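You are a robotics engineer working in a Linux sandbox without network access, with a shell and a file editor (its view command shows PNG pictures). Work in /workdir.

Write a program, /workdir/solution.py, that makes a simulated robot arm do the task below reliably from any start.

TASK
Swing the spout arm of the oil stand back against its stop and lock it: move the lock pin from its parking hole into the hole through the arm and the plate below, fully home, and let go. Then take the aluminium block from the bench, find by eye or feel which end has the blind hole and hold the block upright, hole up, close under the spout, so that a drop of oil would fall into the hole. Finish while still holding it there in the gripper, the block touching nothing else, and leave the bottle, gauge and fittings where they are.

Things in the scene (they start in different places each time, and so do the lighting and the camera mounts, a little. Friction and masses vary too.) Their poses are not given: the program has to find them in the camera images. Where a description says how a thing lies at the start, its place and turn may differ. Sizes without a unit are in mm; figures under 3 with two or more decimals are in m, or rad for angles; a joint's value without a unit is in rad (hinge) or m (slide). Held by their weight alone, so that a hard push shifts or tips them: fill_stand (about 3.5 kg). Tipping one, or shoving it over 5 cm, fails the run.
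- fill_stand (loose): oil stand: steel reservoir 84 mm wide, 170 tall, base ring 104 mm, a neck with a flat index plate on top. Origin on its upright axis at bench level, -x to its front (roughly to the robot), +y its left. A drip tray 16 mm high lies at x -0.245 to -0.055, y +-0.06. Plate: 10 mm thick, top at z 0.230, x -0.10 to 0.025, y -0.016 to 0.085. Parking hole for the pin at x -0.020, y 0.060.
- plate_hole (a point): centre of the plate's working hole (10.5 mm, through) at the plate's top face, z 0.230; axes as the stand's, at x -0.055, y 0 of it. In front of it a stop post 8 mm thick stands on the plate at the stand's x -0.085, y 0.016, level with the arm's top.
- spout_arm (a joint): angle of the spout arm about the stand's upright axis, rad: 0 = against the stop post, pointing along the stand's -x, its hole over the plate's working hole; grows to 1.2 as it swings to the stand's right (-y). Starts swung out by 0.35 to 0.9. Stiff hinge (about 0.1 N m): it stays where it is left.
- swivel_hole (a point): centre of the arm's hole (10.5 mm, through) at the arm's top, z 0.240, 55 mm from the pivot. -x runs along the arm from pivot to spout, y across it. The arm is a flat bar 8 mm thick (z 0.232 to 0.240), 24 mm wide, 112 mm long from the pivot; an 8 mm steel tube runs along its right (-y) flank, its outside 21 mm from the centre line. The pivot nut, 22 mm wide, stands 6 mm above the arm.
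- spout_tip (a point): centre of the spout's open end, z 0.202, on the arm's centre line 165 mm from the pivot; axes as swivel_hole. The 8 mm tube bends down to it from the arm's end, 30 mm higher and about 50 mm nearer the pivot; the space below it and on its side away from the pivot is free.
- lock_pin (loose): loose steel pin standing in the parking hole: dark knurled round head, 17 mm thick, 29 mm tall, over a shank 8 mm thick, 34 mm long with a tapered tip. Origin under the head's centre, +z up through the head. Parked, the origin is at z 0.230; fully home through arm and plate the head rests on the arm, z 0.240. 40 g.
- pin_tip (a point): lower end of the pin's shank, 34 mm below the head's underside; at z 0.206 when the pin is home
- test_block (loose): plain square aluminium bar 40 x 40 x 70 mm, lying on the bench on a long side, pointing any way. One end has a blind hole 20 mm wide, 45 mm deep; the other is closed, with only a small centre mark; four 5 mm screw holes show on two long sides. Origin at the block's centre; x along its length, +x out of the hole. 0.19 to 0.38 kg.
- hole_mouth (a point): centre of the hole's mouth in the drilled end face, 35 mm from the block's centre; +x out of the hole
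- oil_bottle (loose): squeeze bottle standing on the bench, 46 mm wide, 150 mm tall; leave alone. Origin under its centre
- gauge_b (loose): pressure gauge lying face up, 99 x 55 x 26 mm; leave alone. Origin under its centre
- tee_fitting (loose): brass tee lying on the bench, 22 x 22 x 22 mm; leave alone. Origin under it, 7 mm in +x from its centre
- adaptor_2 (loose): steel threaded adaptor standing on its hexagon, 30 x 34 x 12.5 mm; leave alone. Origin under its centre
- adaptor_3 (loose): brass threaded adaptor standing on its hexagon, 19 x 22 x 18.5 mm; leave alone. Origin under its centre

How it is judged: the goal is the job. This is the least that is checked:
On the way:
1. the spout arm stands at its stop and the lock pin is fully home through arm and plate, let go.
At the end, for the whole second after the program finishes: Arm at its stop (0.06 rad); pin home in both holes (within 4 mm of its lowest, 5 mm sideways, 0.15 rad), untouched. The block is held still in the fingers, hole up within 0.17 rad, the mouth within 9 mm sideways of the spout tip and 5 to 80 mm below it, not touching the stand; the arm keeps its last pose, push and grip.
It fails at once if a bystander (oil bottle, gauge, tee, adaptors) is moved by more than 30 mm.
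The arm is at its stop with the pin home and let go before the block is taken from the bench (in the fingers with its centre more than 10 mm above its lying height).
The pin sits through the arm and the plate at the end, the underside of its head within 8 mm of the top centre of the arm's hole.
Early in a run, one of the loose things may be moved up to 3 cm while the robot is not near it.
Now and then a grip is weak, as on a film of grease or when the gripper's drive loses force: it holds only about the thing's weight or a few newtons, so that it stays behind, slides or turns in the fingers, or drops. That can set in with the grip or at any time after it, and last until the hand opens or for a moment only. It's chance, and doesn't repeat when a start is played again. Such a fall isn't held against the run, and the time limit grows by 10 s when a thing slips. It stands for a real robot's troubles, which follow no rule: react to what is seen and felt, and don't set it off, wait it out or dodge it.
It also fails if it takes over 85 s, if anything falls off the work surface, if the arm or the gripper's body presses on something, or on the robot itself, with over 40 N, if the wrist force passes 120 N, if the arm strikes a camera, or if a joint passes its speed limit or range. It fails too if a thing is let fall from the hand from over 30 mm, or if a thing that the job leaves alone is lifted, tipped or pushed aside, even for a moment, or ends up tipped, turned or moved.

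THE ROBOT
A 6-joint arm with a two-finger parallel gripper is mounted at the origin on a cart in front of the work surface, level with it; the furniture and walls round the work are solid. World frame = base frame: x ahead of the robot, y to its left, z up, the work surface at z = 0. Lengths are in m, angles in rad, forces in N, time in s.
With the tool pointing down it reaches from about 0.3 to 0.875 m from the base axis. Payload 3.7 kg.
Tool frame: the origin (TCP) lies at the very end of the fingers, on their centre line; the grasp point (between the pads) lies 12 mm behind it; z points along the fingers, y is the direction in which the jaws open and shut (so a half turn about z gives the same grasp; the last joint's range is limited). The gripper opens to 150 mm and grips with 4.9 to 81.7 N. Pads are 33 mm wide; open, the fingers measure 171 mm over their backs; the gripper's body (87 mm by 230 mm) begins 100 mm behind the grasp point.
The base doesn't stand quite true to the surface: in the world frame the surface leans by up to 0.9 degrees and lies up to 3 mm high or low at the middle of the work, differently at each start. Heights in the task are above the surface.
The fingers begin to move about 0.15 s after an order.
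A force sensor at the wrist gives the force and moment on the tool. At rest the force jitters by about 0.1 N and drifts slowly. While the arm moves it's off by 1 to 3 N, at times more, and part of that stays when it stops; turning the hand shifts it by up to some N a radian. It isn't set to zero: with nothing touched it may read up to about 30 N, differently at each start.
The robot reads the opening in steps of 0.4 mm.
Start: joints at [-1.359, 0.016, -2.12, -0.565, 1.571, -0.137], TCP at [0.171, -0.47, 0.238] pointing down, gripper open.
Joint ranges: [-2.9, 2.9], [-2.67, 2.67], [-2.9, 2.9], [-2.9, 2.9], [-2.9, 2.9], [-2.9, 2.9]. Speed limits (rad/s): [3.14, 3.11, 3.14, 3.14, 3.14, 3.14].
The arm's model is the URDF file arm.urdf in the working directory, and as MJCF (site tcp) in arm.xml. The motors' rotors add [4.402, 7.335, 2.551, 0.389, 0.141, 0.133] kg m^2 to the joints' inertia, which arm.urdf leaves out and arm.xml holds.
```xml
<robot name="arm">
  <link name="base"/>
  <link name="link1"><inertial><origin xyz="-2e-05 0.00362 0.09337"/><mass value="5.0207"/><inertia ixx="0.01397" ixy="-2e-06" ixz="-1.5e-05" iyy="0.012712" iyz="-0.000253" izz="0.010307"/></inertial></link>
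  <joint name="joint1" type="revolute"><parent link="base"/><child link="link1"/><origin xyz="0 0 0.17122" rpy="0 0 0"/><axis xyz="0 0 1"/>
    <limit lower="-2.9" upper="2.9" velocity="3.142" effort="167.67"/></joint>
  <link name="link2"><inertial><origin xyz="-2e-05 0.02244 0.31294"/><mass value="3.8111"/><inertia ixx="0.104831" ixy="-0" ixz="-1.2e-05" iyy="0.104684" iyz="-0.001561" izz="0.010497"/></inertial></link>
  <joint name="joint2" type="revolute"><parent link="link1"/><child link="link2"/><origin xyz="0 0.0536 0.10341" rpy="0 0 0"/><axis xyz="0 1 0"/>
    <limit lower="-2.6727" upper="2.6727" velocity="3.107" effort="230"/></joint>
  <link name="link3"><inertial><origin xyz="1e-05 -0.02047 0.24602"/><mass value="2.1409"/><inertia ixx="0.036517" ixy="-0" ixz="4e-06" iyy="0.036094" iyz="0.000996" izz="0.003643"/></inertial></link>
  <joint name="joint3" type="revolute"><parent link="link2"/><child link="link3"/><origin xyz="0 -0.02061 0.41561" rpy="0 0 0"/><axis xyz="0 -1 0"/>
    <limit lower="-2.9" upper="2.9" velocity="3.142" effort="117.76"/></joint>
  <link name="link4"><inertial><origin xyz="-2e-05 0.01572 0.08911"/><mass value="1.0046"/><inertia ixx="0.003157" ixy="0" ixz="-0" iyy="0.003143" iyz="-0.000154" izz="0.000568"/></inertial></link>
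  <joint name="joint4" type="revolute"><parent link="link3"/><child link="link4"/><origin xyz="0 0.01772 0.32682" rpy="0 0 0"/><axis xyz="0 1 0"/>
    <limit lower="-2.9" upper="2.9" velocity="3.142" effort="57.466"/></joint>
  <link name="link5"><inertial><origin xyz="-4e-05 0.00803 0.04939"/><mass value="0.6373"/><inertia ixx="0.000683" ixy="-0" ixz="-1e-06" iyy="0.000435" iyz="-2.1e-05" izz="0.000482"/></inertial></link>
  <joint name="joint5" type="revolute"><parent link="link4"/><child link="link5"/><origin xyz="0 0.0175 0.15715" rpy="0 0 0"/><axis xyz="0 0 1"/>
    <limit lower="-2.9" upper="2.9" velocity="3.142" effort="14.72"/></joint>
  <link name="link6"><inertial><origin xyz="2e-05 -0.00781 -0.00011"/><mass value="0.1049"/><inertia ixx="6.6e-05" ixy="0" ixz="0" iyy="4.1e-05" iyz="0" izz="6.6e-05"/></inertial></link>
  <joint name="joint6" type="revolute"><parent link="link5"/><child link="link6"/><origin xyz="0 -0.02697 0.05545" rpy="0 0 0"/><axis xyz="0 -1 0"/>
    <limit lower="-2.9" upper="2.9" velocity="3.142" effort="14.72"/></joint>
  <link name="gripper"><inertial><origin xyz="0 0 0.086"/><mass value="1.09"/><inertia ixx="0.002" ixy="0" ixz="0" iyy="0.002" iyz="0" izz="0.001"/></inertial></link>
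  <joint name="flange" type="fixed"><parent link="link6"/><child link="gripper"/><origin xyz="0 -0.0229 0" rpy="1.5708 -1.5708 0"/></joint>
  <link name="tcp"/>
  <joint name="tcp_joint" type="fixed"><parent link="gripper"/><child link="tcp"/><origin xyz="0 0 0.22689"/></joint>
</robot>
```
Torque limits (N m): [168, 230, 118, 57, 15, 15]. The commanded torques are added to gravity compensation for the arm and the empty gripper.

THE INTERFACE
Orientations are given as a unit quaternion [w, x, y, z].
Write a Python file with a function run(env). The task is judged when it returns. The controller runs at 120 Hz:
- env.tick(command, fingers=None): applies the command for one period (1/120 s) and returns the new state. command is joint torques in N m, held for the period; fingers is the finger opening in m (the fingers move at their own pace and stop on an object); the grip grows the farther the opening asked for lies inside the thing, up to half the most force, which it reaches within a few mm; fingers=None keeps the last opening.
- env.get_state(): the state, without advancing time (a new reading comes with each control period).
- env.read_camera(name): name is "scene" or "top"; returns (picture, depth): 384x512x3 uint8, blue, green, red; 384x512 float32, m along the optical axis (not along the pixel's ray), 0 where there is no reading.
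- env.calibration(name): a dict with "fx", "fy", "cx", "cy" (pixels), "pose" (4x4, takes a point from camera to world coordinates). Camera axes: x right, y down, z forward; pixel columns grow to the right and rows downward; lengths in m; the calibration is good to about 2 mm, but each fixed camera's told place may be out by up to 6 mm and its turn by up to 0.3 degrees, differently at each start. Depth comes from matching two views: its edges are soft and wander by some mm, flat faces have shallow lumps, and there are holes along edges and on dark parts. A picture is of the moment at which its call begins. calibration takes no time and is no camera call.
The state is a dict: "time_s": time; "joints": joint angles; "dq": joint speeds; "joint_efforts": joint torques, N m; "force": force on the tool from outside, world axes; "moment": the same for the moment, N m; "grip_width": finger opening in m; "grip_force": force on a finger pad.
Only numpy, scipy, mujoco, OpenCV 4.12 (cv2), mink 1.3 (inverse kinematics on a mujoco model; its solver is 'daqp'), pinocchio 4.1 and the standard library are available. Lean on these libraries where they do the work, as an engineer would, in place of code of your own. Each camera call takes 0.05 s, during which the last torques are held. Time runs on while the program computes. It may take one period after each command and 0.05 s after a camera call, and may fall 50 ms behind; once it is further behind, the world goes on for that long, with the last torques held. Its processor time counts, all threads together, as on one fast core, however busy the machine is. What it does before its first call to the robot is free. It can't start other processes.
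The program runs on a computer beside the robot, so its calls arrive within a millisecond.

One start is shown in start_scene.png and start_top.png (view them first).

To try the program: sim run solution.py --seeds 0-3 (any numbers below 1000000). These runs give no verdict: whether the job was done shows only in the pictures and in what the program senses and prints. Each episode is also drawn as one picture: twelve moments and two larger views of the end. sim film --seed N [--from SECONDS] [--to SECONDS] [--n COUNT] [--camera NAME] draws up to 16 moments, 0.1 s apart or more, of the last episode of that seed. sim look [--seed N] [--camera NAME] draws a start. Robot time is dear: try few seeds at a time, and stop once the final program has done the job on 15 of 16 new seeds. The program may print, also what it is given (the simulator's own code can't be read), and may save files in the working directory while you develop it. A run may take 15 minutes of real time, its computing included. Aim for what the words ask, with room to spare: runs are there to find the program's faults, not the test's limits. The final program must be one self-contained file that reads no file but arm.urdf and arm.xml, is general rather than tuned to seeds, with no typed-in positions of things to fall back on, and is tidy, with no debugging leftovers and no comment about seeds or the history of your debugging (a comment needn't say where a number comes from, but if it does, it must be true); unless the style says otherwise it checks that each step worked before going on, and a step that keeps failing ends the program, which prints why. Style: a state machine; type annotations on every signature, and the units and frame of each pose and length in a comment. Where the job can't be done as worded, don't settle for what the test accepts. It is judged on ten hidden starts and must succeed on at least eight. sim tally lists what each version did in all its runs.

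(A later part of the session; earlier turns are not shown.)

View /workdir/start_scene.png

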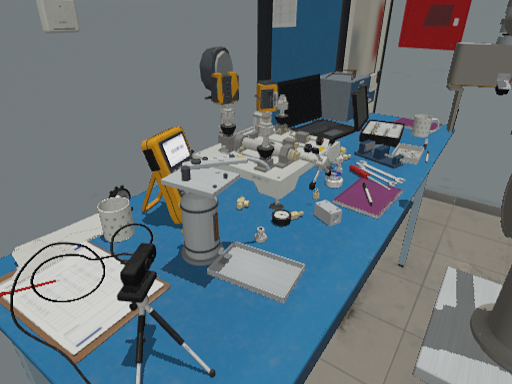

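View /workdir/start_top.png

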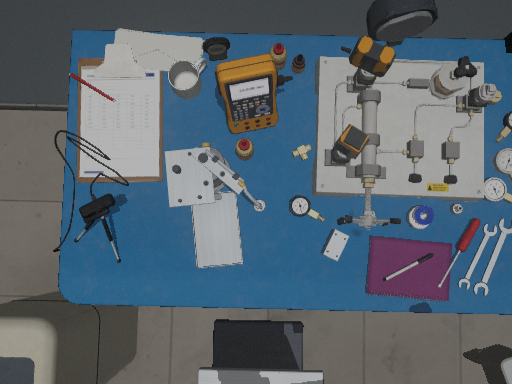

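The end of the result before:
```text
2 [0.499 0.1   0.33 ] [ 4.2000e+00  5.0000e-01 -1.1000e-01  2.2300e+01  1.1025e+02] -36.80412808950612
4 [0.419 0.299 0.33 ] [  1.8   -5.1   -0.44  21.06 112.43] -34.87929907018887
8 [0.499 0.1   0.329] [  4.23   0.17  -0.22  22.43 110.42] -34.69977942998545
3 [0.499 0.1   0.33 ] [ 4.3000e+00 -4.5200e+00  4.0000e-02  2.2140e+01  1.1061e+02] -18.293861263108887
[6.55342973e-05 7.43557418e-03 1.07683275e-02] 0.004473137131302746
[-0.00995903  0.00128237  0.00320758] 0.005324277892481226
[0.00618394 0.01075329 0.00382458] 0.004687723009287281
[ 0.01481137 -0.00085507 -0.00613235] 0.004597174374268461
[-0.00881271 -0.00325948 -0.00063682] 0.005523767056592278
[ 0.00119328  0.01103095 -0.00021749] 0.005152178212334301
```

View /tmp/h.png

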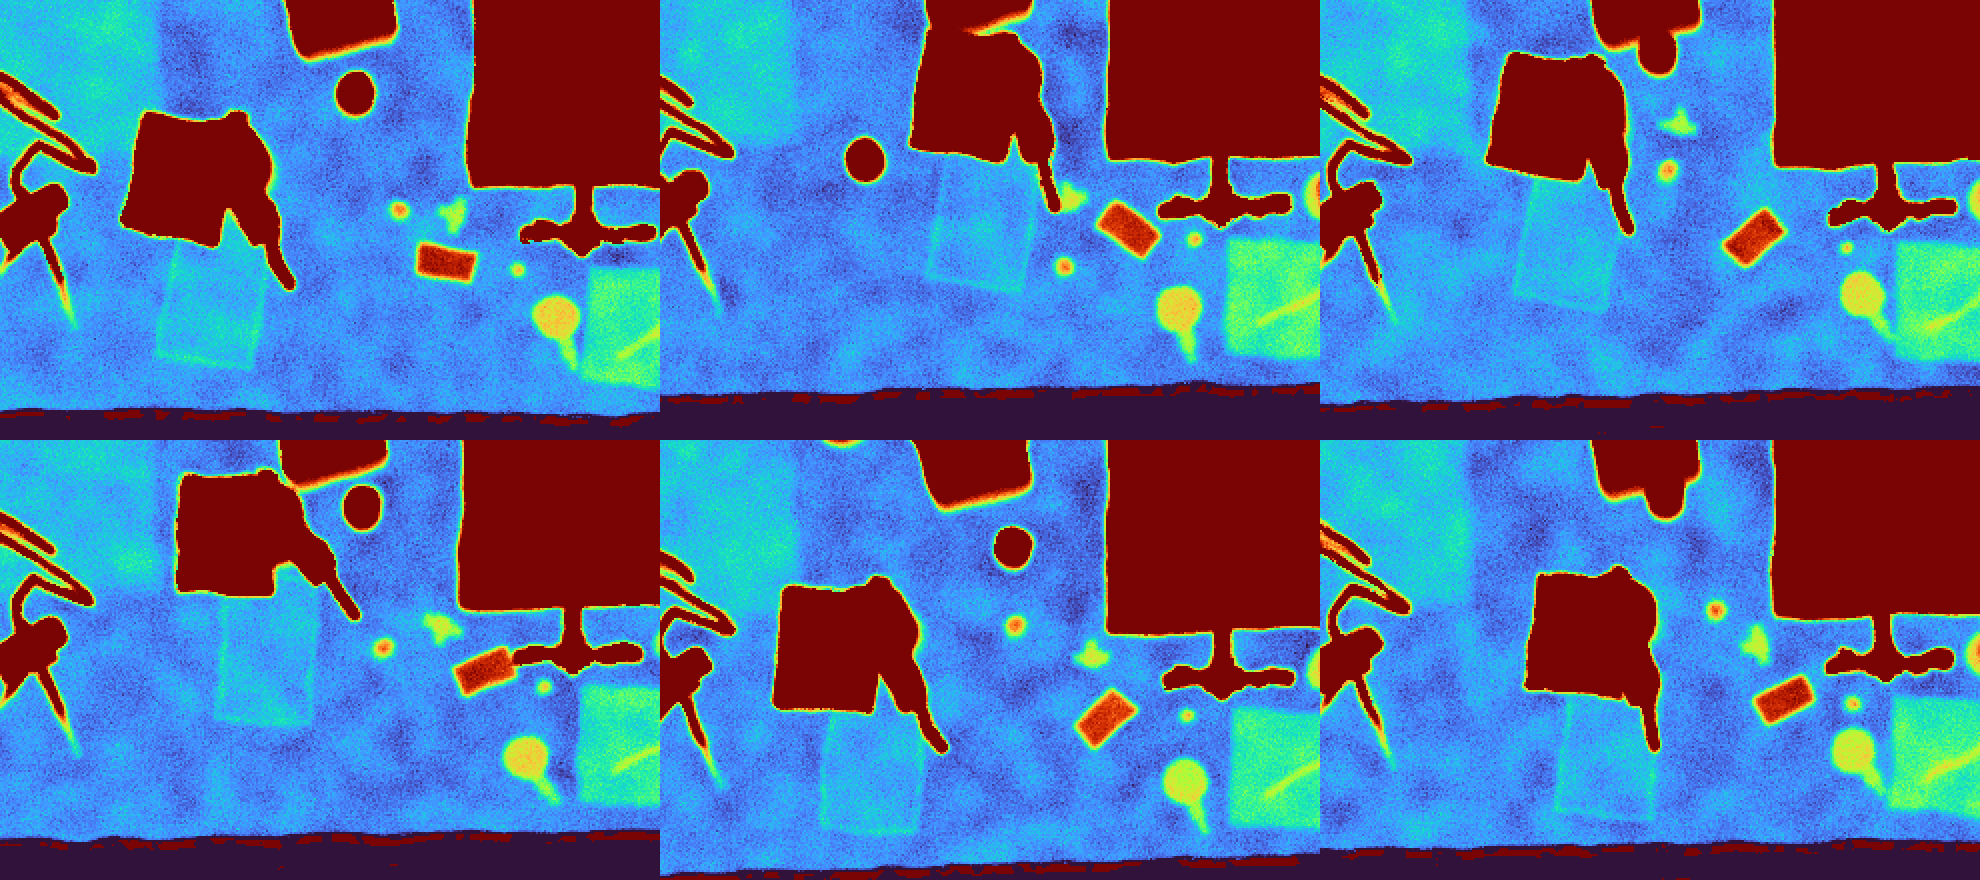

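```bash
cd /workdir; python - <<'E'
s=open('dev/exp1.py').read()
a=s.index('Q=[');b=s.index('def run')
s=s[:a]+"Q=[ik([.37,.03,.30],y,seed) for y in (-.5,-2.6,0.1,.7,2.7)]+[ik(p,y,seed) for p,y in (([.38,.17,.30],.1),([.58,.17,.30],.1),([.70,.05,.32],.2),([.52,0,.30],.2),([.40,-.12,.30],0.1),([.40,-.12,.10],.1))]\nS=[]\n"+s[b:]
s=s.replace("[0,0.04,0.04,.06,.06,.04,.04,0]","[0]*11").replace("go(q1,1.8,f)","go(q1,max(1,abs(q1-q).max()*1.1),f)").replace('exp1.pkl','exp2.pkl')
s=s.replace("cfg.update(q); task","q=q.copy(); q[5]=-yaw; cfg.update(q); task")
open('dev/exp2.py','w').write(s)
E
python -c "
import sys; sys.path.insert(0,'dev'); import exp2,numpy as np; print(np.round(exp2.Q,2))" && sim run dev/exp2.py --seeds 0
cat > dev/a4.py <<'E'
import pickle,numpy as np,cv2,mujoco
from scipy import ndimage,optimize
from scipy.spatial.transform import Rotation as Ro
np.set_printoptions(suppress=True)
o=pickle.load(open('data/exp2.pkl','rb'))
m=mujoco.MjModel.from_xml_path('arm.xml'); d=mujoco.MjData(m); c=o['top']
def cloud(c,z):
    v,u=np.mgrid[:384,:512]; P=np.stack([(u-c['cx'])/c['fx']*z,(v-c['cy'])/c['fy']*z,z],-1)
    return P@c['pose'][:3,:3].T+c['pose'][:3,3]
def samp(im,P):
    Q=(P-c['pose'][:3,3])@c['pose'][:3,:3]; return ndimage.map_coordinates(im,[Q[:,1]/Q[:,2]*c['fy']+c['cy'],Q[:,0]/Q[:,2]*c['fx']+c['cx']],order=1)
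for f in o['f'][1:]:
    d.qpos[:]=f['s']['joints']; mujoco.mj_kinematics(m,d); p=d.site_xpos[0].copy(); R=d.site_xmat[0].reshape(3,3).copy(); im=f['top'][0][0][...,0].astype(float)
    L=(cloud(c,f['top'][0][1])-p)@R; k=(abs(L[...,0])<.015)&(abs(abs(L[...,1])-.075)<.028)&(abs(L[...,2]+.227)<.02); dz=-np.median(L[k][:,2]+.227)
    def sc(x):
        a,b=x[3:]/1e3; E=[];N=[]
        for s in (1,-1):
            for y in np.r_[np.linspace(.06,.1,16),-np.linspace(.06,.1,16)]: E.append([s*a,y,-.227]);N.append([s,0,0])
            for xx in np.linspace(-.014,.014,14): E.append([xx,s*b,-.227]);N.append([0,s,0])
        E=np.array(E);N=np.array(N); RR=Ro.from_euler('z',x[2]/100).as_matrix()@R; t=p+[x[0]/1e3,x[1]/1e3,.005]
        return -(samp(im,(E-.001*N)@RR.T+t)-samp(im,(E+.001*N)@RR.T+t)).mean()
    x0=min(([i,j,0,22,111] for i in range(-10,11) for j in range(-10,11)),key=lambda x:sc(np.array(x,float)))
    r=optimize.minimize(sc,x0,method='Nelder-Mead',options=dict(initial_simplex=np.vstack([x0,x0+np.eye(5)*.7]))); print(p.round(3),round(np.arctan2(R[1,0],R[0,0]),2),r.x.round(2),round(r.fun),round(dz*1e3,1))
E
python dev/a4.py
```

```text
[[-0.1  -0.41 -2.22 -0.25  1.57  0.4 ]
 [-0.1  -0.41 -2.22 -0.25  1.57  2.5 ]
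 [-0.1  -0.41 -2.22 -0.25  1.57 -0.2 ]
 [-0.1  -0.41 -2.22 -0.25  1.57 -0.8 ]
 [-0.1  -0.41 -2.22 -0.25  1.57 -2.8 ]
 [ 0.26 -0.28 -2.15 -0.3   1.57  0.16]
 [ 0.17  0.19 -1.71 -0.33  1.57  0.07]
 [-0.03  0.41 -1.35 -0.18  1.57 -0.23]
 [-0.13 -0.01 -1.93 -0.35  1.57 -0.33]
 [-0.46 -0.27 -2.15 -0.3   1.57 -0.56]
 [-0.46  0.2  -2.58 -1.21  1.57 -0.56]]
seed 0: stopped at 23.80 s: the program stopped with an error, or used up its computing time (23.8 s)
  peaks (forces smoothed over 0.04 s; joint_speed as a share of its limit): {'wrist_N': 2.34, 'joint_speed': 0.54}
  printed:
    Traceback (most recent call last):
      File "/workdir/dev/exp2.py", line 33, in run
        pickle.dump(out,open('data/exp2.pkl','wb'))
        ~~~~~~~~~~~^^^^^^^^^^^^^^^^^^^^^^^^^^^^^^^^
    OSError: [Errno 27] File too large
seed 0 drawn, picture: /workdir/pics/film_10_0.png
1 run
Traceback (most recent call last):
  File "/workdir/dev/a4.py", line 5, in <module>
    o=pickle.load(open('data/exp2.pkl','rb'))
_pickle.UnpicklingError: pickle data was truncated
```

```bash
cd /workdir; ls -la data/exp2.pkl; python - <<'E'
import pickle
u=pickle._Unpickler(open('data/exp2.pkl','rb'))
try: u.load()
except Exception as e: print(repr(e))
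F=[v for v in u.memo.values() if isinstance(v,dict) and 's2' in v]; print(len(F))
o=pickle.load(open('data/exp1.pkl','rb'))
pickle.dump(dict(f=F,top=o['top'],scene=o['scene']),open('data/exp2b.pkl','wb'))
E
sed -i 's/exp2.pkl/exp2b.pkl/' dev/a4.py; python dev/a4.py
```

```text
-rw-r--r-- 1 agent agent 67108864 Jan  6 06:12 data/exp2.pkl
IndexError('index out of range')
12
[0.371 0.03  0.301] -0.5 [  4.36   0.96  -0.47  22.57 110.29] -33 5.9
[0.371 0.03  0.301] -2.6 [  4.5    1.03  -0.37  22.55 110.42] -33 5.8
[0.371 0.03  0.301] 0.1 [  9.01   1.41  -0.39  22.22 110.23] -30 5.8
[0.371 0.03  0.301] 0.7 [  4.4    1.08  -0.53  22.54 110.27] -34 6.0
[0.371 0.03  0.301] 2.7 [  6.26  -0.03  -0.48  24.59 110.32] -42 5.8
[0.379 0.17  0.3  ] 0.1 [  5.18  -1.65  -0.45  22.57 112.48] -38 6.4
[0.579 0.17  0.3  ] 0.1 [ -1.01  -2.77  -0.39  21.3  112.24] -32 6.0
[0.7  0.05 0.32] 0.2 [  3.42  -0.39  -0.39  22.52 110.26] -28 5.1
[0.52 0.   0.3 ] 0.2 [  3.78   0.59  -0.44  22.54 110.31] -32 5.2
[ 0.401 -0.12   0.3  ] 0.1 [  3.81   1.41  -0.41  22.56 110.27] -30 5.7
[ 0.4  -0.12  0.1 ] 0.1 [  3.61   1.48  -0.34  22.62 110.32] -27 6.0
```

```bash
cd /workdir; rm data/exp2.pkl; mkdir -p parts; cat > parts/1_base.py <<'E'
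"""Lock the oil stand's spout arm, then hold the test block, hole up, under the spout.

Units are m, rad, N and s throughout. A pose is a 4x4 matrix that takes points from a
thing's own frame to the frame named in its comment. The frames are:
  world  the robot's base
  bench  the world, tilted and lifted so that the work surface is z = 0
  stand  origin on the stand's axis at bench level, -x to its front, +y to its left
  arm    the stand's frame, turned with the spout arm
  tool   origin at the fingertips, z along the fingers, y along the jaws' travel
  block  origin at the block's centre, +x out of the end taken to be the drilled one
  pin    origin under the centre of the head, +z up through the head
"""
from collections import Counter
from collections.abc import Callable, Iterator
from enum import Enum, auto
from itertools import product
from typing import Any, NamedTuple

import cv2
import mink
import mujoco
import numpy as np
from numpy.typing import ArrayLike
from scipy import ndimage
from scipy.interpolate import CubicSpline
from scipy.optimize import least_squares
from scipy.spatial import cKDTree
from scipy.spatial.transform import Rotation

Array = np.ndarray
Pose = np.ndarray
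X, Y, Z = np.eye(3)
PERIOD = 1 / 120  # s

# The stand: m, stand frame (SPOUT_TIP and WORK_HOLE hold for the arm frame too).
PLATE_TOP, ARM_TOP, NUT_TOP = 0.230, 0.240, 0.246
PLATE_FRONT, PLATE_BACK, PLATE_RIGHT, PLATE_LEFT = -0.100, 0.025, -0.016, 0.085
PARK_HOLE = np.array([-0.020, 0.060, PLATE_TOP])
WORK_HOLE = np.array([-0.055, 0.0, ARM_TOP])
STOP_POST = np.array([-0.085, 0.016, ARM_TOP])
SPOUT_TIP = np.array([-0.165, 0.0, 0.202])
TUBE_FLANK = -0.021  # m, arm frame: y of the tube's outside
AT_STOP = 0.04  # rad: the largest arm angle taken as "at the stop"

# The pin and the block: m, in their own frames.
HEAD_WIDTH, HEAD_HEIGHT, SHANK_LENGTH = 0.017, 0.029, 0.034
BLOCK_HALF = np.array([0.035, 0.020, 0.020])
MOUTH = BLOCK_HALF * X
BORE_RADIUS = 0.010

# The hand: m, tool frame.
PAD_HALF_WIDTH, FINGER_THICKNESS, FINGER_LENGTH = 0.0165, 0.0105, 0.110
PANEL_HALF_X, PANEL_HALF_Y, PANEL_Z = 0.0225, 0.1103, -0.227  # pale panel on the body's back


class StepFailed(Exception):
    """A step did not work; the message says what was seen or felt."""


# ------------------------------------------------------------------------------ geometry

def shift(offset: ArrayLike) -> Pose:
    """A pure translation by `offset` (m)."""
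    pose = np.eye(4)
    pose[:3, 3] = offset
    return pose


def turn(rotation_vector: ArrayLike) -> Pose:
    """A pure rotation by `rotation_vector` (rad)."""
    pose = np.eye(4)
    pose[:3, :3] = cv2.Rodrigues(np.asarray(rotation_vector, float))[0]
    return pose


def apply(pose: Pose, points: ArrayLike) -> Array:
    """Take points (m) from the pose's own frame to its parent frame."""
    return np.asarray(points) @ pose[:3, :3].T + pose[:3, 3]


def into(pose: Pose, points: ArrayLike) -> Array:
    """Take points (m) from the pose's parent frame into its own."""
    return (np.asarray(points) - pose[:3, 3]) @ pose[:3, :3]


def lattice(xs: ArrayLike, ys: ArrayLike, zs: ArrayLike) -> Array:
    """Every combination of the three coordinates, one to a row."""
    return np.stack(np.meshgrid(xs, ys, zs, indexing="ij"), -1).reshape(-1, 3)


def compass(count: int) -> Array:
    """Unit vectors spread evenly round the z axis."""
    angles = np.arange(count) * 2 * np.pi / count
    return np.c_[np.cos(angles), np.sin(angles), np.zeros(count)]


def box_distance(points: Array, half: ArrayLike) -> Array:
    """Signed distance (m) of points, given in a box's frame, from its surface."""
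    beyond = np.abs(points) - half
    return np.linalg.norm(np.maximum(beyond, 0), axis=-1) + np.minimum(beyond.max(-1), 0)


def ease(phase: float) -> float:
    """Minimum-jerk progress from 0 to 1."""
    phase = min(phase, 1.0)
    return phase**3 * (10 - 15 * phase + 6 * phase**2)


def pointing_down(position: ArrayLike, yaw: float) -> Pose:
    """Tool pose with the fingertips at `position` (m) and tool x at `yaw` (rad), any frame."""
    return shift(position) @ turn(yaw * Z) @ turn(np.pi * X)


E
cat > parts/2_vision.py <<'E'
# -------------------------------------------------------------------------------- vision

class View:
    """A camera's picture and depth, averaged over a few frames."""

    def __init__(self, calibration: dict[str, Any], frames: list[tuple[Array, Array]]) -> None:
        self.focal = np.array([calibration["fx"], calibration["fy"]])  # pixels
        self.centre = np.array([calibration["cx"], calibration["cy"]])  # pixels
        self.pose = np.array(calibration["pose"])  # camera in the world
        picture = sum(frame[0].astype(np.float32) for frame in frames) / len(frames)
        self.blue, self.green, self.red = cv2.split(picture)
        readings = sum((frame[1] > 0).astype(np.float32) for frame in frames)
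        # m along the optical axis; NaN where there is no reading
        self.depth = sum(frame[1] for frame in frames) / np.where(readings, readings, np.nan)

    def points(self, frame: Pose, sharp: bool = False) -> Array:
        """Each pixel's point (m) in `frame` (a world pose); `sharp` squares up depth steps."""
        depth = self.depth
        if sharp:
            window = np.ones((7, 7), np.uint8)
            near = cv2.erode(np.nan_to_num(depth, nan=99.0), window)
            far = cv2.dilate(np.nan_to_num(depth), window)
            nearest = np.where(far - depth < depth - near, far, near)
            depth = np.where(far - near > 0.05, nearest, depth)
        rows, columns = np.ogrid[:depth.shape[0], :depth.shape[1]]
        seen = np.stack([(columns - self.centre[0]) / self.focal[0] * depth,
                         (rows - self.centre[1]) / self.focal[1] * depth, depth], -1)
        return apply(np.linalg.inv(frame) @ self.pose, seen)

    def pixels(self, points: Array) -> Array:
        """Column and row at which world points (m) appear."""
        seen = into(self.pose, points)
        return seen[..., :2] / seen[..., 2:] * self.focal + self.centre

    def sample(self, channel: Array, points: Array) -> Array:
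        """The channel's values where world points (m) appear."""
        pixels = self.pixels(points)
        return ndimage.map_coordinates(channel, [pixels[..., 1], pixels[..., 0]], order=1)

    def grey(self) -> Array:
        """Mask of the pixels that have the colour of bare metal."""
        spread = np.abs(self.blue - self.green) + np.abs(self.red - self.green)
        return spread < 0.25 * self.green


def straight_edge(start: ArrayLike, end: ArrayLike, darker: Array, count: int) -> Array:
    """Edge samples along a line: rows of a point (m) and the direction to the darker side."""
    return np.c_[np.linspace(start, end, count), np.tile(darker, (count, 1))]


def dark_disc(centre: ArrayLike, radius: float, count: int) -> Array:
    """Edge samples, as straight_edge gives them, round a level dark disc (m)."""
    return np.c_[centre + radius * compass(count), -compass(count)]


def match_edges(view: View, channel: Array, pose: Pose, edges: Array, reach: float,
                swing: float, steps: int) -> tuple[Pose, float]:
    """Slide a world pose by up to `reach` (m) and turn it by up to `swing` (rad) in its own
    xy plane until its edges show the most contrast. Returns the pose and that contrast."""
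    side = max(0.001, reach / steps) * edges[:, 3:]
    pairs = np.stack([edges[:, :3] - side, edges[:, :3] + side])
    spread = np.linspace(-1, 1, 2 * steps + 1)
    offsets = lattice(reach * spread, reach * spread, 0)
    best, most = pose, -np.inf
    for angle in swing * spread:
        points = apply(pose @ turn(angle * Z), pairs) + (offsets @ pose[:3, :3].T)[:, None, None]
        values = view.sample(channel, points)
        contrast = (values[:, 0] - values[:, 1]).mean(-1)
        if contrast.max() > most:
            best, most = pose @ shift(offsets[contrast.argmax()]) @ turn(angle * Z), contrast.max()
    return best, float(most)


def find_hand(top: View, tool: Pose) -> Pose:
    """The tool's world pose as the top camera has it, given the true one."""
    points = top.points(tool) - PANEL_Z * Z
    on_panel = box_distance(np.abs(points) - 0.075 * Y, (0.010, 0.022, 0.020)) < 0
    if on_panel.sum() < 100:
        raise StepFailed("the top camera does not see the hand")
    pose = tool @ shift(np.median(points[on_panel, 2]) * Z)
    edges = []
    for across, along in product((-1, 1), repeat=2):
        x, y = across * PANEL_HALF_X, along * PANEL_HALF_Y
        edges += [straight_edge((x, 0.55 * y, PANEL_Z), (x, 0.9 * y, PANEL_Z), across * X, 16),
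                  straight_edge((0, y, PANEL_Z), (0.65 * x, y, PANEL_Z), along * Y, 10)]
    # Only the panel's border turns from cool to warm grey: colour finds it, brightness refines.
    pose, _ = match_edges(top, top.blue - 0.85 * top.red, pose, np.vstack(edges)[::2],
                          0.015, 0.005, 10)
    pose, contrast = match_edges(top, top.blue, pose, np.vstack(edges), 0.0018, 0.009, 7)
    if contrast < 8:
        raise StepFailed("the hand's back panel is not clear in the top picture")
    return pose


def find_bench(top: View) -> Pose:
    """World pose of the bench frame, fitted to the blue work surface."""
    points = top.points(np.eye(4))[top.blue > 1.5 * top.red][::10]
    points = points[np.abs(points[:, 2]) < 0.03]
    basis = np.c_[points[:, :2], np.ones(len(points))]
    kept = np.ones(len(points), bool)
    for _ in range(3):
        plane = np.linalg.lstsq(basis[kept], points[kept, 2])[0]
        kept = np.abs(basis @ plane - points[:, 2]) < 0.006
    return shift(plane[2] * Z) @ turn((plane[1], -plane[0], 0))


def stand_edges() -> Array:
    """Edge samples (m, stand frame) of the plate's outline, the pivot nut and the stop post."""
    def corner(x: float, y: float) -> Array:
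        return np.array([x, y, PLATE_TOP])

    return np.vstack([
        straight_edge(corner(-0.097, PLATE_LEFT), corner(0.022, PLATE_LEFT), Y, 48),
        straight_edge(corner(PLATE_FRONT, 0.016), corner(PLATE_FRONT, 0.082), -X, 27),
        straight_edge(corner(PLATE_BACK, 0.022), corner(PLATE_BACK, 0.082), X, 24),
        dark_disc(NUT_TOP * Z, 0.011, 30), dark_disc(STOP_POST, 0.004, 18)])


def plate_height_error(view: View, stand: Pose) -> float:
    """How far (m) above its place in the stand's frame a camera sees the plate's top."""
    points = view.points(stand) - (-0.065, 0.050, PLATE_TOP)
    heights = points[np.all(np.abs(points) < (0.022, 0.022, 0.015), -1), 2]
    if len(heights) < 30:
        raise StepFailed("the stand's plate is not in view")
    return float(np.median(heights))


def find_stand(top: View, bench: Pose) -> Pose:
    """World pose of the stand, from the largest metal patch at the height of its plate."""
    points = top.points(bench)
    level = ndimage.binary_opening((np.abs(points[..., 2] - PLATE_TOP) < 0.007) & top.grey())
    labels, count = ndimage.label(level)
    if count == 0:
        raise StepFailed("the stand is not in view")
    patch = points[labels == 1 + np.bincount(labels.ravel())[1:].argmax()]
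    middle = np.array([-0.045, 0.040, 0.0])  # m, stand frame: of the plate's uncovered part
    edges = stand_edges() - np.r_[middle, 0, 0, 0]
    pose = bench @ shift(patch.mean(0) * (1, 1, 0))
    pose, _ = match_edges(top, top.red, pose, edges[::3], 0.024, 0.6, 10)
    # The plate's own depth and the bench's are about equally good guides to its height.
    pose = pose @ shift(0.5 * plate_height_error(top, pose @ shift(-middle)) * Z)
    pose, _ = match_edges(top, top.red, pose, edges, 0.004, 0.06, 4)
    pose, contrast = match_edges(top, top.red, pose, edges, 0.001, 0.015, 5)
    if contrast < 25:
        raise StepFailed("the stand's plate is not clear in the top picture")
    return pose @ shift(-middle)


def find_arm_angle(top: View, stand: Pose) -> float:
    """Angle (rad) of the spout arm: roughly from its outer end's height, finely from its hole."""
    points = top.points(stand).reshape(-1, 3)
    points = points[np.abs(points[:, 2] - ARM_TOP) < 0.02]
    angles = np.arctan2(-points[:, 1], -points[:, 0])
    off_plate = (points[:, 0] < PLATE_FRONT - 0.004) | (points[:, 1] < PLATE_RIGHT - 0.004)
    outer_end = np.abs(np.hypot(points[:, 0], points[:, 1]) - 0.115) < 0.02
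    angles = angles[off_plate & outer_end & (angles > -0.2) & (angles < 1.45)]
    if len(angles) < 5:
        raise StepFailed("the spout arm is not in view")
    rim = dark_disc(WORK_HOLE, 0.00525, 24)
    pairs = np.stack([rim[:, :3] - 0.0015 * rim[:, 3:], rim[:, :3] + 0.0015 * rim[:, 3:]])
    trials = np.median(angles) + np.arange(-0.22, 0.12, 0.004)
    values = top.sample(top.red, np.stack([apply(stand @ turn(a * Z), pairs) for a in trials]))
    return float(trials[(values[:, 0] - values[:, 1]).mean(-1).argmax()])


def scene_offset(scene: View, stand: Pose) -> Array:
    """World shift (m) that makes the scene camera agree on where the stand is."""
    pose = stand @ shift(plate_height_error(scene, stand) * Z)
    points = scene.points(pose).reshape(-1, 3)
    wall = points[(np.abs(points[:, 2] - 0.09) < 0.05) & (np.hypot(*points[:, :2].T) < 0.056), :2]
    if len(wall) < 100:
        raise StepFailed("the scene camera does not see the reservoir")

    def misfit(centre: Array) -> Array:
        return np.linalg.norm(wall - centre, axis=1) - 0.042

    centre = least_squares(misfit, np.zeros(2), loss="cauchy", f_scale=0.0015).x
    return stand[:3, 3] - apply(pose, np.r_[centre, 0])


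def pin_height(top: View, scene: View, hole: Pose) -> float | None:
    """How far (m) the pin's head is above the mouth of a hole (a world pose); None: no pin."""
    points = scene.points(hole)
    head = (np.hypot(points[..., 0], points[..., 1]) < 0.015) & (points[..., 2] > 0.010)
    heights = points[head & (points[..., 2] < 0.07), 2]
    if len(heights) < 12:
        return None
    return float(np.percentile(heights, 95)) - HEAD_HEIGHT


def fit_block(points: Array, guess: Pose, free: list[int]) -> tuple[Pose, float]:
    """Fit the block's surface to points (m), in the frame in which `guess` is given. `free`
    picks the shifts (0-2) and turns (3-5) of the block's frame that may change. Returns the
    pose and the share of the points that lie on the block."""
    def moved(values: Array) -> Pose:
        change = np.zeros(6)
        change[free] = values
        return guess @ shift(change[:3]) @ turn(change[3:] / BLOCK_HALF[0])

    def misfit(values: Array) -> Array:
        return np.r_[box_distance(into(moved(values), points), BLOCK_HALF), 0.05 * values]

    values = np.zeros(len(free))
    for scale in (0.005, 0.0015):
        values = least_squares(misfit, values, loss="cauchy", f_scale=scale, x_scale=0.005,
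                               max_nfev=20).x
    return moved(values), float(np.mean(np.abs(misfit(values)) < 0.004))


def find_block(top: View, scene: View, bench: Pose) -> Pose:
    """World pose of the block, lying or standing on the bench; its +x may be either end."""
    points = np.vstack([view.points(bench)[view.grey()] for view in (top, scene)])
    points = points[(points[:, 2] > 0.012) & (points[:, 2] < 0.095)
                    & (np.hypot(points[:, 0], points[:, 1]) < 0.85)]
    above = top.points(bench)
    heights = cv2.medianBlur(np.nan_to_num(above[..., 2]).astype(np.float32), 3)
    flat = ndimage.morphological_gradient(heights, 3) < 0.008
    faces = ndimage.binary_opening(flat & top.grey() & (heights > 0.033) & (heights < 0.09))
    labels, count = ndimage.label(ndimage.binary_dilation(faces, iterations=4))
    fits = []
    for label in range(1, count + 1):
        face = above[faces & (labels == label) & np.isfinite(top.depth)]
        if not 25 < len(face) < 600:
            continue
        centre, sides, degrees = cv2.minAreaRect(face[:, :2].astype(np.float32))
        height = np.median(face[:, 2])
        heading = turn(np.radians(degrees + 90 * (sides[0] < sides[1])) * Z)
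        near = points[np.linalg.norm(points[:, :2] - centre, axis=1) < 0.05]
        if len(near) < 150:
            continue
        guesses = [shift((*centre, height - BLOCK_HALF[2])) @ heading @ turn(angle * Z)
                   for angle in (0, np.pi / 2)]
        if height > 0.06:
            guesses = [shift((*centre, height - BLOCK_HALF[0])) @ heading @ turn(-np.pi / 2 * Y)]
        for guess in guesses:
            pose, share = fit_block(near, guess, [0, 1, 2, 3 if height > 0.06 else 5])
            leaning, leaning_share = fit_block(near, pose, [0, 1, 2, 3, 4, 5])
            fits.append((leaning_share, leaning) if leaning_share > share + 0.08 else (share, pose))
    shares = [share for share, _ in fits]
    if max(shares, default=0) < 0.6:
        raise StepFailed("the block is not in view on the bench")
    return bench @ fits[int(np.argmax(shares))][1]


def centre_mark(view: View, end: Pose) -> float:
    """Contrast (0 to 1) of the best small dark spot near the middle of an end face, whose
    world pose has its x axis along the block. The closed end has one; the drilled end not."""
    spread = np.linspace(-0.007, 0.007, 15)
    spots = lattice(0, spread, spread)
    rings = spots[:, None] + 0.007 * np.roll(compass(12), 1, axis=1)
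    around = view.sample(view.green, apply(end, rings)).min(-1)
    return float(np.max(1 - view.sample(view.green, apply(end, spots)) / np.maximum(around, 1)))


def point_to_hole(scene: View, block: Pose) -> Pose:
    """The block's world pose with +x at the end that looks drilled to the scene camera."""
    if into(block, scene.pose[:3, 3])[0] < 0:
        block = block @ turn(np.pi * Z)
    return block @ turn(np.pi * Z) if centre_mark(scene, block @ shift(MOUTH)) > 0.14 else block


def stand_points(arm_angle: float) -> Array:
    """Points (m, stand frame) on the stand's plate, arm, tube, reservoir and tray rim."""
    arm = np.vstack([lattice(np.linspace(-0.115, 0.02, 20), (TUBE_FLANK, -0.005, 0.012), ARM_TOP),
                     np.linspace((-0.115, -0.008, 0.230), SPOUT_TIP, 10)])
    return np.vstack([
        apply(turn(arm_angle * Z), arm),
        lattice(np.linspace(PLATE_FRONT, PLATE_BACK, 14), np.linspace(PLATE_RIGHT, PLATE_LEFT, 12),
                PLATE_TOP),
        *(0.046 * compass(28) + height * Z for height in np.arange(0.01, 0.19, 0.012)),
        lattice(np.linspace(-0.245, -0.055, 32), (-0.06, 0.06), 0.016),
        lattice((-0.245, -0.055), np.linspace(-0.06, 0.06, 21), 0.016)])


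def find_obstacles(top: View, bench: Pose, stand: Pose, arm_angle: float) -> Array:
    """World points (m) on all that stands on the bench. The stand comes from its known shape;
    everything else is taken to be solid from its top down."""
    known = apply(stand, stand_points(arm_angle))
    covered = np.zeros(top.depth.shape, np.uint8)
    for column, row in top.pixels(known[into(bench, known)[:, 2] > 0.1]).round().astype(int):
        cv2.circle(covered, (column, row), 6, 1, -1)
    points = top.points(bench, sharp=True)[covered == 0]
    cell, rise = 0.005, 0.012  # m: spacing of the points across and upward
    corner, shape = np.array([0.25, -0.55]), (140, 220)  # m, bench frame: the map's origin; cells
    points = points[(points[:, 2] > 0.011) & (points[:, 2] < 0.5)]
    points = points[(np.hypot(points[:, 0], points[:, 1]) > 0.45) | (points[:, 2] < 0.2)]  # no hand
    cells = np.round((points[:, :2] - corner) / cell).astype(int)
    mapped = np.all((cells >= 0) & (cells < shape), axis=1)
    tops = np.zeros(shape)
    np.maximum.at(tops, tuple(cells[mapped].T), points[mapped, 2])
    foot = ndimage.minimum_filter(tops, 3)
    layers = []
    for drop in np.arange(0, tops.max(), rise):
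        exposed = (tops - drop >= foot) & (tops > drop)
        layers.append(np.c_[corner + cell * np.argwhere(exposed), tops[exposed] - drop])
    return np.vstack([known, apply(bench, np.vstack(layers))])


E
cat parts/1_base.py parts/2_vision.py > /tmp/vis.py
cat > dev/t1.py <<'E'
import sys,pickle,time,glob; sys.path.insert(0,'/tmp')
from vis import *
np.set_printoptions(suppress=True,precision=4,linewidth=200)
O=[];O2=[]
def crop(v,im,c,P,r,k):
    u=v.pixels(c).round().astype(int); t=cv2.resize(im[u[1]-r:u[1]+r,u[0]-r:u[0]+r],None,fx=k,fy=k,interpolation=cv2.INTER_CUBIC)
    for p in (v.pixels(P)-u+r+.5)*k-.5: cv2.circle(t,tuple(p.round().astype(int)),1,(0,0,255),-1)
    return t
box=np.vstack([lattice(*[np.linspace(-1,1,8) if i==a else (-1,1) for i in range(3)]) for a in range(3)])*BLOCK_HALF
if __name__=='__main__':
  for i in range(8):
    D=pickle.load(open(f'data/s{i}.pkl','rb')); t=time.process_time()
    top,sc=[View(D[n],[f[n] for f in D['f'][:3]]) for n in ('top','scene')]
    b=find_bench(top); s=find_stand(top,b); a=find_arm_angle(top,s); off=scene_offset(sc,s); sc.pose=shift(off)@sc.pose; t1=time.process_time()
    blk=find_block(top,sc,b); t2=time.process_time(); ob=find_obstacles(top,b,s,a); t3=time.process_time()
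    if into(blk,sc.pose[:3,3])[0]<0: blk=blk@turn(np.pi*Z)
    print(i,s[:3,3],'yaw %.3f arm %.3f'%(np.arctan2(s[1,0],s[0,0]),a),'dz %.4f'%plate_height_error(top,s),off,pin_height(top,sc,s@shift(PARK_HOLE)),pin_height(top,sc,s@shift(WORK_HOLE)),into(b,blk[:3,3]),'mark %.2f'%centre_mark(sc,blk@shift(MOUTH)),len(ob),np.diff([t,t1,t2,t3]))
    P=np.vstack([apply(s,stand_edges()[::2,:3]),apply(s@turn(a*Z),np.vstack([dark_disc(WORK_HOLE,.00525,10)[:,:3],SPOUT_TIP])),apply(s,dark_disc(PARK_HOLE+.029*Z,.0085,12)[:,:3])]); c=apply(s,[-.06,0,.23])
    O.append(np.hstack([crop(top,D['f'][0]['top'][0],c,P,50,4),crop(sc,D['f'][0]['scene'][0],c,P,50,4),np.vstack([crop(top,D['f'][0]['top'][0],blk[:3,3],apply(blk,box),20,5),crop(sc,D['f'][0]['scene'][0],blk[:3,3],apply(blk,box),20,5)])]))
  cv2.imwrite('/tmp/z.png',np.hstack([np.vstack(O[:4]),np.vstack(O[4:])]))
E
OMP_NUM_THREADS=1 python dev/t1.py
```

View /tmp/z.png

```text
0 [0.6171 0.1705 0.0112] yaw -0.171 arm 0.643 dz -0.0008 [ 0.0087 -0.0001  0.0073] -0.00280232577839052 None [ 0.5014 -0.0922  0.0193] mark 0.43 33395 [0.14   0.1002 0.0272]
1 [ 0.6809  0.0182 -0.004 ] yaw -0.162 arm 0.501 dz 0.0006 [-0.0073  0.0072  0.0033] -0.004565601110997006 None [ 0.5054 -0.1375  0.0195] mark 0.10 31823 [0.1364 0.0983 0.0196]
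2 [0.6742 0.1119 0.0089] yaw -0.216 arm 0.498 dz 0.0000 [ 0.0051 -0.0035  0.0146] -0.0023183200878098276 None [ 0.5126 -0.09    0.0192] mark 0.10 32638 [0.133  0.0769 0.0182]
3 [0.6992 0.1139 0.0027] yaw -0.057 arm 0.758 dz -0.0008 [-0.0019 -0.0081  0.002 ] -0.0020479743628966686 None [ 0.5174 -0.156   0.0191] mark 0.03 32497 [0.1321 0.0951 0.0186]
4 [ 0.5981  0.1663 -0.0067] yaw -0.114 arm 0.609 dz 0.0005 [-0.0037  0.0008 -0.0102] -0.0023502497877213313 None [ 0.486  -0.1098  0.0192] mark 0.47 31989 [0.1272 0.0763 0.0199]
5 [ 0.5932  0.0747 -0.0001] yaw -0.114 arm 0.376 dz -0.0010 [-0.0048 -0.0026 -0.0003] 0.00029134122776250035 None [ 0.4931 -0.1335  0.0201] mark 0.05 32034 [0.1275 0.0928 0.0212]
6 [0.6088 0.1174 0.0035] yaw 0.003 arm 0.733 dz 0.0000 [-0.003  -0.0051 -0.0019] -0.00047221788178478455 None [ 0.4943 -0.1481  0.0181] mark 0.38 32010 [0.1296 0.0797 0.0189]
7 [0.5657 0.1522 0.0061] yaw -0.024 arm 0.792 dz -0.0002 [0.0036 0.001  0.008 ] -0.0004260478914760203 None [ 0.4511 -0.023   0.0191] mark 0.07 32384 [0.1367 0.1043 0.0191]
```

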